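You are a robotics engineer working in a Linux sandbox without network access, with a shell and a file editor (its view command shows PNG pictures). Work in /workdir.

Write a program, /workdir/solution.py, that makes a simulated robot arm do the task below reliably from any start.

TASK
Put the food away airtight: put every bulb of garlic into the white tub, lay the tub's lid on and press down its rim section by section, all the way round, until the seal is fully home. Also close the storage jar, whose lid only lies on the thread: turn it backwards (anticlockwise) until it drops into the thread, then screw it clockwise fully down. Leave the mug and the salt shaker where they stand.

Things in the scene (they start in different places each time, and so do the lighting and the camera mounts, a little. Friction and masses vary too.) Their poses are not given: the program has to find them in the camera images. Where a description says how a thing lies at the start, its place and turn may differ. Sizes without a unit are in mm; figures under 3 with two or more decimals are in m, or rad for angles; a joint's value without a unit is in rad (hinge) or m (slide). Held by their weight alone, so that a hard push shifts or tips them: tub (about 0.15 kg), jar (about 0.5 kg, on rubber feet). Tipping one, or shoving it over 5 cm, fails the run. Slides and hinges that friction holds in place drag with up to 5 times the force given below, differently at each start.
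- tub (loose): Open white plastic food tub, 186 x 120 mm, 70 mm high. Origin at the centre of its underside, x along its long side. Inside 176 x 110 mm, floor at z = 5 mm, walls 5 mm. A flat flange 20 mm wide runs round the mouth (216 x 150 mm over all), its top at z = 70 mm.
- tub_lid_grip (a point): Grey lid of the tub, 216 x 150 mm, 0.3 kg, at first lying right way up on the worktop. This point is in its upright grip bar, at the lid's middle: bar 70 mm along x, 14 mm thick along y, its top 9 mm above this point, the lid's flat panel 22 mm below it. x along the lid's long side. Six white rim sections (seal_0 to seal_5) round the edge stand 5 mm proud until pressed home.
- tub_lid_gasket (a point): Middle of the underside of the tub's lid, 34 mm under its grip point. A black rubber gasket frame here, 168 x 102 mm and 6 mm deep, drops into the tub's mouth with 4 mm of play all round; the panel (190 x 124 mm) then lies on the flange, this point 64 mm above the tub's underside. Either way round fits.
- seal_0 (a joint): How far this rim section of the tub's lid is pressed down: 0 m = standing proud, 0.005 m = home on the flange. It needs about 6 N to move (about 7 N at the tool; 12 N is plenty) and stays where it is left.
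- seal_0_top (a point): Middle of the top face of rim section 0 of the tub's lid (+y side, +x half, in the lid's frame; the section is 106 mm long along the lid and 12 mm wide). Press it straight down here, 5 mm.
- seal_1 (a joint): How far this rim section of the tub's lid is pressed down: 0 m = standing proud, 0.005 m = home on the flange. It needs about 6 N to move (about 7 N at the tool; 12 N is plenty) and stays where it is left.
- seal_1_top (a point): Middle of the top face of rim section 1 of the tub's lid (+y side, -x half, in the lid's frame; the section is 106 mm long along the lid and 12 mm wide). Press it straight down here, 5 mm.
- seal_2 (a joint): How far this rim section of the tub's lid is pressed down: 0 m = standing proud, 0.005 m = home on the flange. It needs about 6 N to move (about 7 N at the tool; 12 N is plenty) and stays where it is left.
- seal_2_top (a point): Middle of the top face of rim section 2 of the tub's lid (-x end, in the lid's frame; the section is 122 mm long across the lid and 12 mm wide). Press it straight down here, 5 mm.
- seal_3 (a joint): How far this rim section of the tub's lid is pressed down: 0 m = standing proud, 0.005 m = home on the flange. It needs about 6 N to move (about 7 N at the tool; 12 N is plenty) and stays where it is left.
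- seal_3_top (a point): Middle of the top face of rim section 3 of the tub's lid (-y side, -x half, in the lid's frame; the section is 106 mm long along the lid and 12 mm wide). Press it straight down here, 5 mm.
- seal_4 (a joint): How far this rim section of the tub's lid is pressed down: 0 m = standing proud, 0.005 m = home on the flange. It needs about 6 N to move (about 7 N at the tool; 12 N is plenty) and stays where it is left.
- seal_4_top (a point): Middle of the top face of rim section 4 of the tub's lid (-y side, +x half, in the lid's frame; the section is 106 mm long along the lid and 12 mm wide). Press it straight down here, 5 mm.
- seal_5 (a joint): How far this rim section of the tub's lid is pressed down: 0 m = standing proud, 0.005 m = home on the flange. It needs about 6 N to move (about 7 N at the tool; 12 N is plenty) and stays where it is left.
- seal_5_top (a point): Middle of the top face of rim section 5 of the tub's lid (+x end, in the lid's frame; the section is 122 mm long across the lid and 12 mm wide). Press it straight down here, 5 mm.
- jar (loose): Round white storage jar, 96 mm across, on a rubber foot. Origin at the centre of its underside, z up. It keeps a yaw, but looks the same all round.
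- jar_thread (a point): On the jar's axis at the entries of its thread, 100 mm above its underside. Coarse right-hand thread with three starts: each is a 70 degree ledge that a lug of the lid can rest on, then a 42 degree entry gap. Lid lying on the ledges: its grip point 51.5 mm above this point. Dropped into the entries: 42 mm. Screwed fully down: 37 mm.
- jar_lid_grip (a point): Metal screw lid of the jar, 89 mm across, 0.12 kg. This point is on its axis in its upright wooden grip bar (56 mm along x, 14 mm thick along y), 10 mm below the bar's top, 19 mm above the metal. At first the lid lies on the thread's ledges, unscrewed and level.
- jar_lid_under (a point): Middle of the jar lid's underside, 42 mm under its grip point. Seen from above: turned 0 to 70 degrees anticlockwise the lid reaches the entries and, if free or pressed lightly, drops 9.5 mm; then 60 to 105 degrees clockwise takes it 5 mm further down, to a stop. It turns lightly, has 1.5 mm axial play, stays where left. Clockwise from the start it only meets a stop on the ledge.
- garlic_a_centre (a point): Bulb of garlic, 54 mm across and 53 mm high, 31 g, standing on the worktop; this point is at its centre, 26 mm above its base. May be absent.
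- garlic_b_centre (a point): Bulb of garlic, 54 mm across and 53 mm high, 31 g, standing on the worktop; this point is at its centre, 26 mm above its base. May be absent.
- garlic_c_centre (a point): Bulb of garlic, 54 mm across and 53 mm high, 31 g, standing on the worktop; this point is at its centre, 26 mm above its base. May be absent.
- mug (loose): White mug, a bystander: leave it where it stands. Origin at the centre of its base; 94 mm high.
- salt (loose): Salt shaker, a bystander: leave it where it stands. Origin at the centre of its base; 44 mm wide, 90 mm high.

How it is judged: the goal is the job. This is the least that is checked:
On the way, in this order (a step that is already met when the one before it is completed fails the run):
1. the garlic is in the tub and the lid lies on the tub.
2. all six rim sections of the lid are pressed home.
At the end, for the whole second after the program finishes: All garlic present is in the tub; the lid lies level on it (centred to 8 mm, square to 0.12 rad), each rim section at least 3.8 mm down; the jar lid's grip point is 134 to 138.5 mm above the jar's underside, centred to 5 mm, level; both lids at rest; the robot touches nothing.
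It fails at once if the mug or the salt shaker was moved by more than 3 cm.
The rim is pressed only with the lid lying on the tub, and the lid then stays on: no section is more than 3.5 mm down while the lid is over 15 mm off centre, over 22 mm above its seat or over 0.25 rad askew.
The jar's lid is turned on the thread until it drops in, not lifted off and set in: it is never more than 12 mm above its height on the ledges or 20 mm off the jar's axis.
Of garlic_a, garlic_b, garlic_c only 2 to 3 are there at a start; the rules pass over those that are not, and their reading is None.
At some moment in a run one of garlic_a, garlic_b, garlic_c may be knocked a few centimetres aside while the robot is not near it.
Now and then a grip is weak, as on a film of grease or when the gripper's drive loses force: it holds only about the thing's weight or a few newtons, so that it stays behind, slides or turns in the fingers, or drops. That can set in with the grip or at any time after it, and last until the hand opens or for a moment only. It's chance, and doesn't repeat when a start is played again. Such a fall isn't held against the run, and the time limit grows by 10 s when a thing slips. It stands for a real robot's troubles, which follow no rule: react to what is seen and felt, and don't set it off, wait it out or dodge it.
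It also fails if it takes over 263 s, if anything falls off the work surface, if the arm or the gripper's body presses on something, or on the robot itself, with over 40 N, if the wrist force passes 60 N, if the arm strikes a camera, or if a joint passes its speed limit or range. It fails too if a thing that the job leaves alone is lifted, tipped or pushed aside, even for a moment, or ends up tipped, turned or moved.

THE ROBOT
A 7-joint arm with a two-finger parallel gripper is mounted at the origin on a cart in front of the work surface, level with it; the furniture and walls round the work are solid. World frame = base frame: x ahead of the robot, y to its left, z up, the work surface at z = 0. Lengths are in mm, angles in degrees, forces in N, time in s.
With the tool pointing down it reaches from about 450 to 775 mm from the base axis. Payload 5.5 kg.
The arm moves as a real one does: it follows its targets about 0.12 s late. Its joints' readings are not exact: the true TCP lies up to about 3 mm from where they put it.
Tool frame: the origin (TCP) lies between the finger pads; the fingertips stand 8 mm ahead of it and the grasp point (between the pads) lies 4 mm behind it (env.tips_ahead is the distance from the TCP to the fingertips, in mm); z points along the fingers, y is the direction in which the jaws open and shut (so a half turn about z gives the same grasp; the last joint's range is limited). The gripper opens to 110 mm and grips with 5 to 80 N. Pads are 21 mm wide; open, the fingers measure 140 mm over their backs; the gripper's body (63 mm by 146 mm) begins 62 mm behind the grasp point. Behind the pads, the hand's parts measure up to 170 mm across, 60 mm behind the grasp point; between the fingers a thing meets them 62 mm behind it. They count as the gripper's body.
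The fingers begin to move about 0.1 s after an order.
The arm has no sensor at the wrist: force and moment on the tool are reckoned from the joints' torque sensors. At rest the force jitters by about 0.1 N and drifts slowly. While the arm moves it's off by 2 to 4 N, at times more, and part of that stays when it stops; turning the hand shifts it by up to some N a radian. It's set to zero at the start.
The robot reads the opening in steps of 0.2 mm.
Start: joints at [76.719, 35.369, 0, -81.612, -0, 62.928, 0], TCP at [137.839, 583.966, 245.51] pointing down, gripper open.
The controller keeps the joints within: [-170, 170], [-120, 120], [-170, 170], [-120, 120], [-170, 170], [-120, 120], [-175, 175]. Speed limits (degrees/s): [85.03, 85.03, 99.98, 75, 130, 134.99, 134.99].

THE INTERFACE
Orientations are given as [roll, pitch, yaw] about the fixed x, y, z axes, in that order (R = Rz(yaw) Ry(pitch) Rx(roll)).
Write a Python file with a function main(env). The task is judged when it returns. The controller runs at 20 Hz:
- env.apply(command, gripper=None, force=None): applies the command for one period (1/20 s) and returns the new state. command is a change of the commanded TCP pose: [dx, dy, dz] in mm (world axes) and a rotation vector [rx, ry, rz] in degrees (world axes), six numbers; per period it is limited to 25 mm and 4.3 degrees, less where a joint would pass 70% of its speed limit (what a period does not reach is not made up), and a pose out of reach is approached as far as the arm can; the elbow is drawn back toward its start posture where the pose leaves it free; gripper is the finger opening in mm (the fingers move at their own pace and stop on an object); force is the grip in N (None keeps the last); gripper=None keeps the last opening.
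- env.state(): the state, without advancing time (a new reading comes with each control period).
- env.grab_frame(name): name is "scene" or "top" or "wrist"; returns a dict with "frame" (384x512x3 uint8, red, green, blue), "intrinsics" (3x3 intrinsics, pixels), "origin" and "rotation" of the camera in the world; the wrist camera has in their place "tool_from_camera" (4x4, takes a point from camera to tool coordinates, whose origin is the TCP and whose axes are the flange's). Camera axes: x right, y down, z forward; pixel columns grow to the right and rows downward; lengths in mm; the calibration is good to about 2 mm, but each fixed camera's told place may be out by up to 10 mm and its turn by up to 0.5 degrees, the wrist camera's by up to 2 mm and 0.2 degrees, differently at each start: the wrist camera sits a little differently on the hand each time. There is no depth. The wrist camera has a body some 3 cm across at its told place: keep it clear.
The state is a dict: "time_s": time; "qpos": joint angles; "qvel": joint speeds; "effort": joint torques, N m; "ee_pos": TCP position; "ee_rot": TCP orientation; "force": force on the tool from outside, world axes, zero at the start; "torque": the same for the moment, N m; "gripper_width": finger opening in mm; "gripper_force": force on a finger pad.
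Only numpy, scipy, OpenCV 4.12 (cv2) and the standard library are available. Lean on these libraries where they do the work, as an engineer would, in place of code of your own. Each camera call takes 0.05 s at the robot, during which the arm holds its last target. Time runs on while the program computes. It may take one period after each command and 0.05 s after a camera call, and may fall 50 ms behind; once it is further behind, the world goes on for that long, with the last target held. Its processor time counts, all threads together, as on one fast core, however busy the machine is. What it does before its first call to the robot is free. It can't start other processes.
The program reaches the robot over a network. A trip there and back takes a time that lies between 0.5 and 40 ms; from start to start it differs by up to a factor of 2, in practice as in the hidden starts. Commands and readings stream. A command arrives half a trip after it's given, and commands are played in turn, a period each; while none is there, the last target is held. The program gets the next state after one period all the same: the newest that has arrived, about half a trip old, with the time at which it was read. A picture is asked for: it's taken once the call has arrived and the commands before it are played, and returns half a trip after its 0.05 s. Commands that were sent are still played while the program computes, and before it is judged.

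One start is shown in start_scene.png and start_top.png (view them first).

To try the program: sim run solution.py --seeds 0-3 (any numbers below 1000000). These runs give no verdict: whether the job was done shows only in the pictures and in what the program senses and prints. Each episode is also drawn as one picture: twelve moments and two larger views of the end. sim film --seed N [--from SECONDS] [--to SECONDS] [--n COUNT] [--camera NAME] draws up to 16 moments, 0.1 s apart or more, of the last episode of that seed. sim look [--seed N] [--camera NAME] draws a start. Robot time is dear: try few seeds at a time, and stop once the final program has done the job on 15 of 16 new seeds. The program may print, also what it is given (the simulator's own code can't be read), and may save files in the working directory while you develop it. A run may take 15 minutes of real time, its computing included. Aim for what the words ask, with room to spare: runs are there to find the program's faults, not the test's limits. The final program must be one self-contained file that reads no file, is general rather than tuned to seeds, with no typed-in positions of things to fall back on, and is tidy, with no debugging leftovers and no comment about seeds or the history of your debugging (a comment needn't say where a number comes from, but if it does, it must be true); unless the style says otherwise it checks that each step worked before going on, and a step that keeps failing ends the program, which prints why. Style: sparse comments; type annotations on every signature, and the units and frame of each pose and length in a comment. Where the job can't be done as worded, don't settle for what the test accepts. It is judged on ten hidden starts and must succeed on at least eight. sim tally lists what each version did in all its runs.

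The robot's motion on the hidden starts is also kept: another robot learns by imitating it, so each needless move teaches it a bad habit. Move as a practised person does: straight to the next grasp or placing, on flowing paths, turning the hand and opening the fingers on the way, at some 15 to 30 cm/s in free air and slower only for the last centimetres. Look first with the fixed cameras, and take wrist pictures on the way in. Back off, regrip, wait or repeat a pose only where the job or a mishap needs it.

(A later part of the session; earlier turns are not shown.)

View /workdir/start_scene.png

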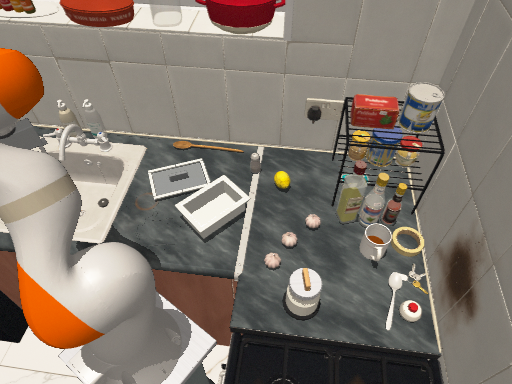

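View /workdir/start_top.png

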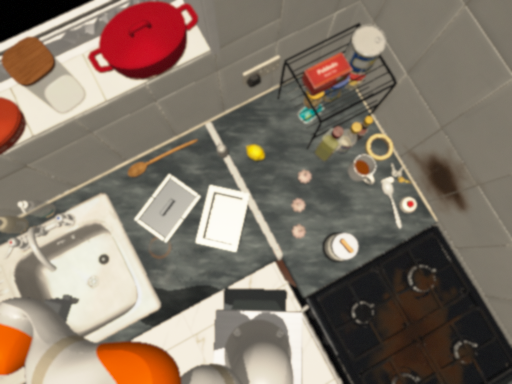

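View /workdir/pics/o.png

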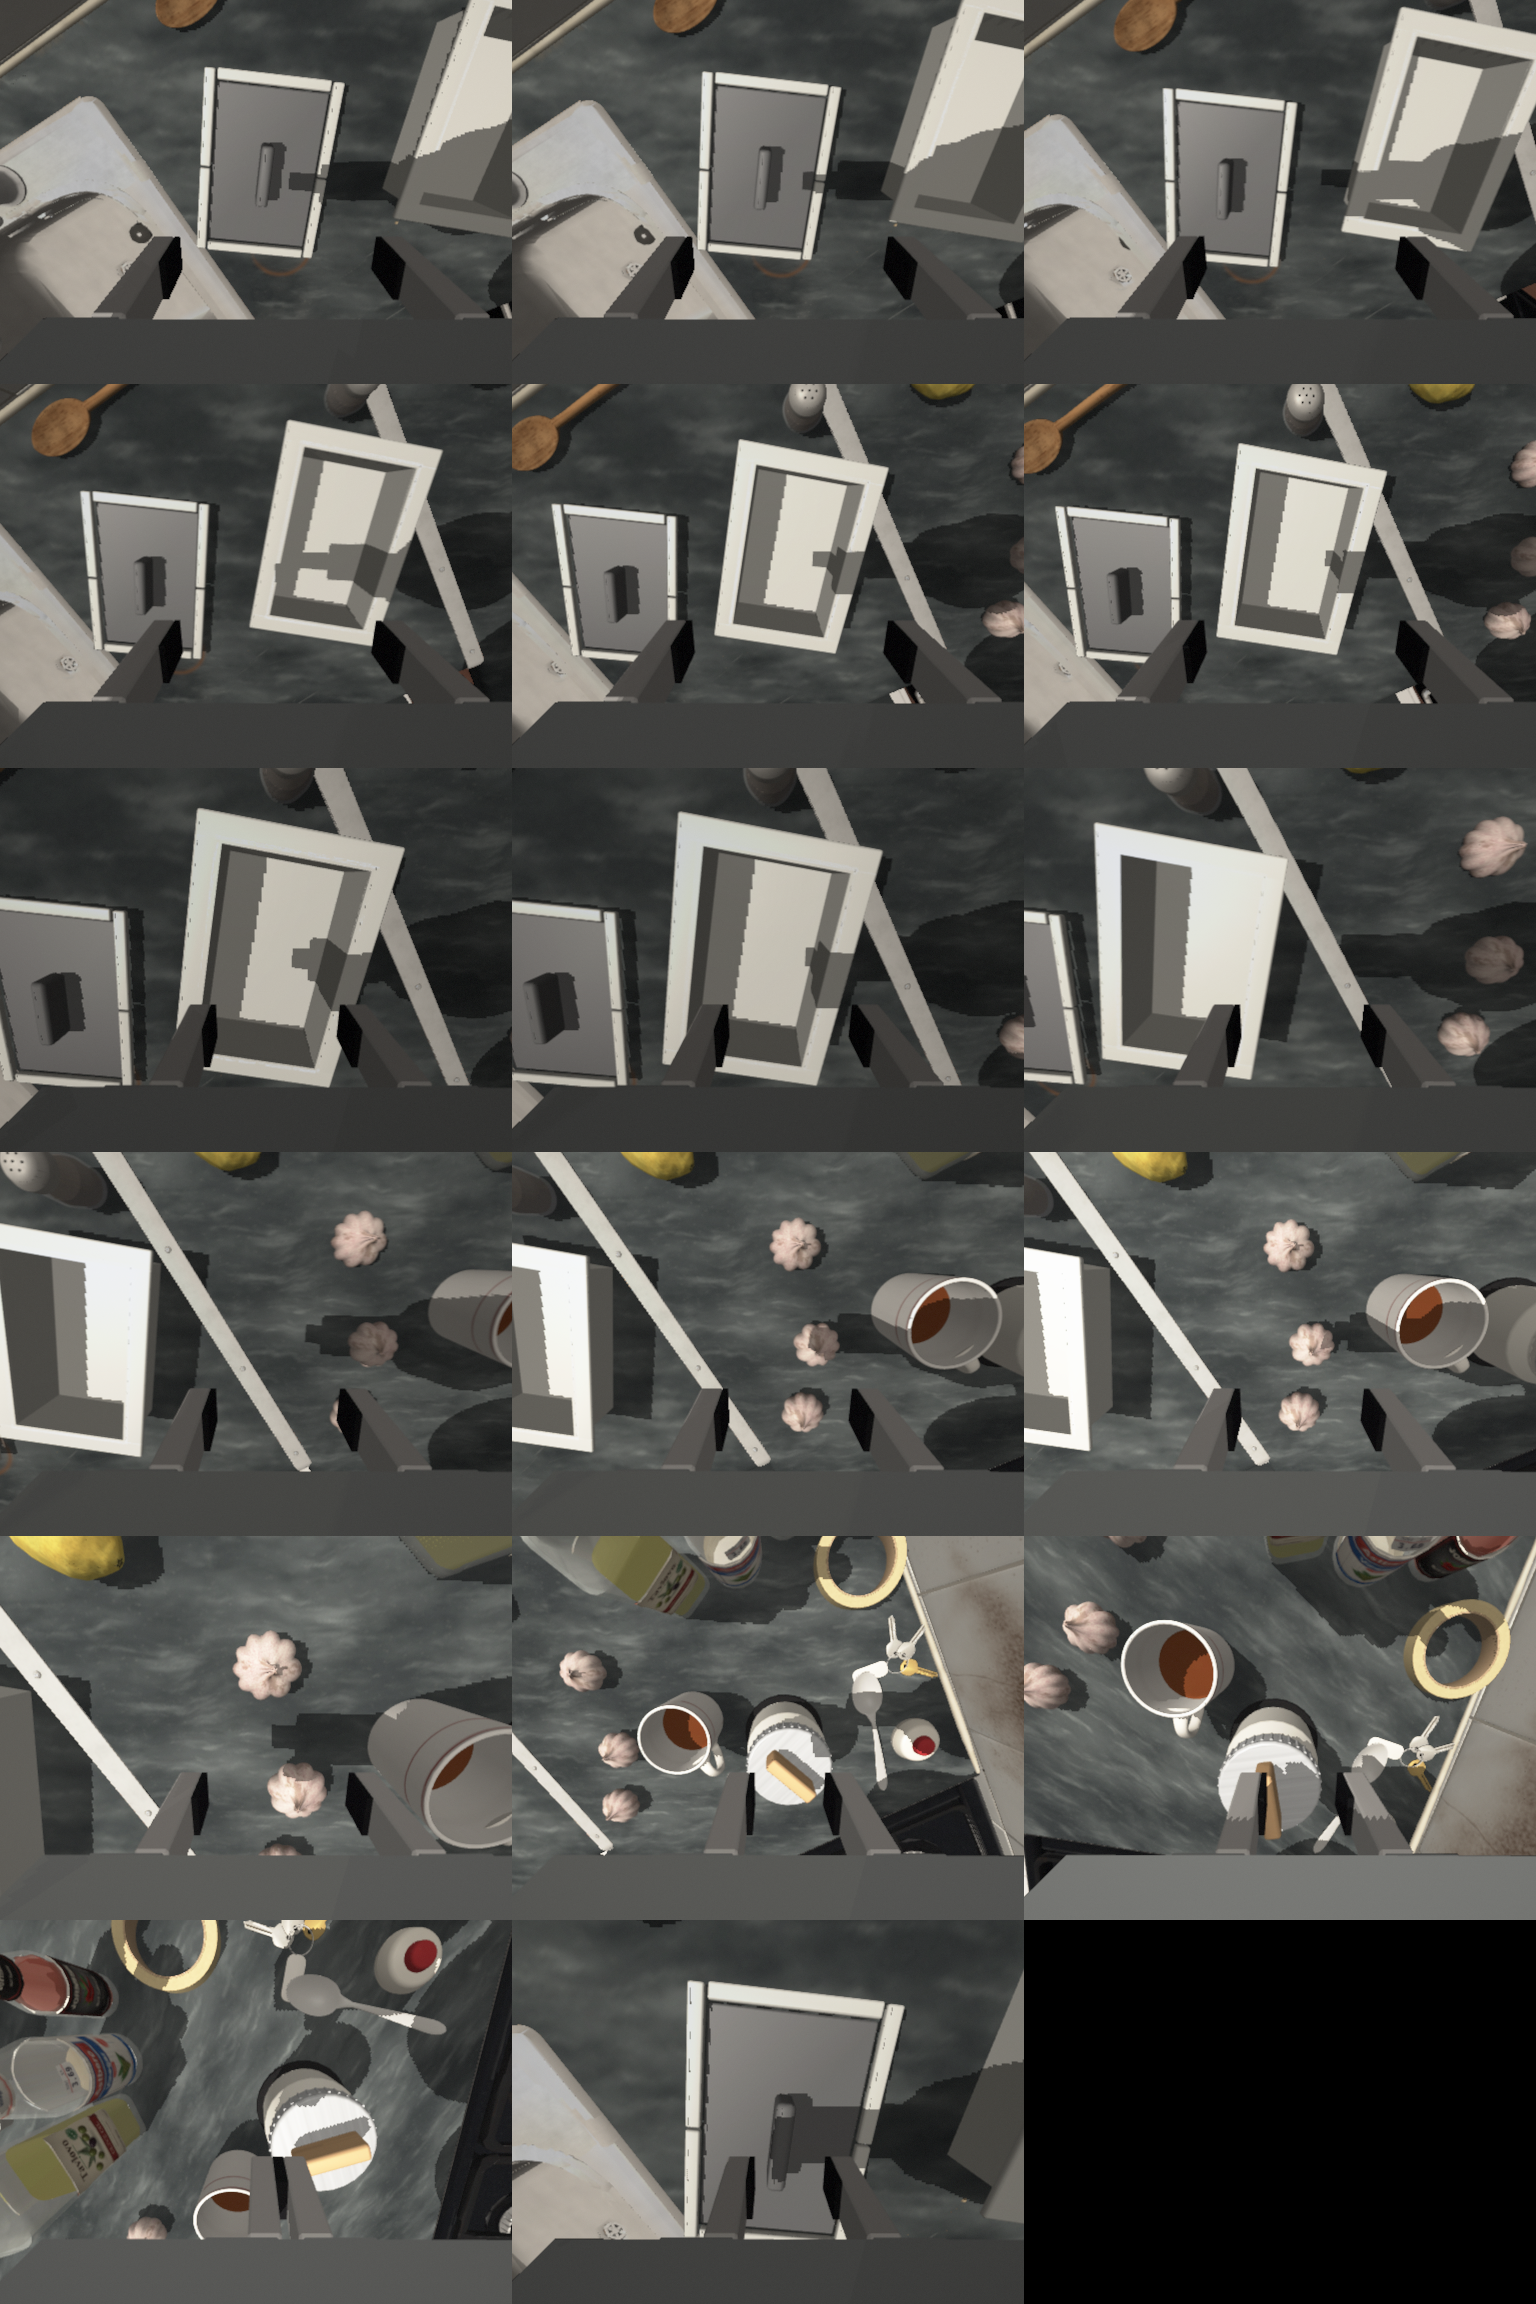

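View /workdir/pics/film_15_2.png

```bash
cd /workdir; cat > v4.py <<'E'
import pickle,cv2,numpy as np
log,pics=pickle.load(open('ex1.pkl','rb'))
r=[np.hstack([f['frame'][:,:,::-1] for n,f,a,b,i in pics if n==k][1:]) for k in('top','scene')]
W=[f['frame'][:,:,::-1] for n,f,a,b,i in pics if n=='wrist']
z=lambda im,x,y: cv2.resize(im[y:y+171,x:x+171],(512,512),interpolation=cv2.INTER_CUBIC)
r.append(np.hstack([z(W[13],200,130),z(W[14],160,150),z(W[16],160,50)]))
cv2.imwrite('pics/o.png',np.vstack(r))
E
python3 v4.py
```

View /workdir/pics/o.png

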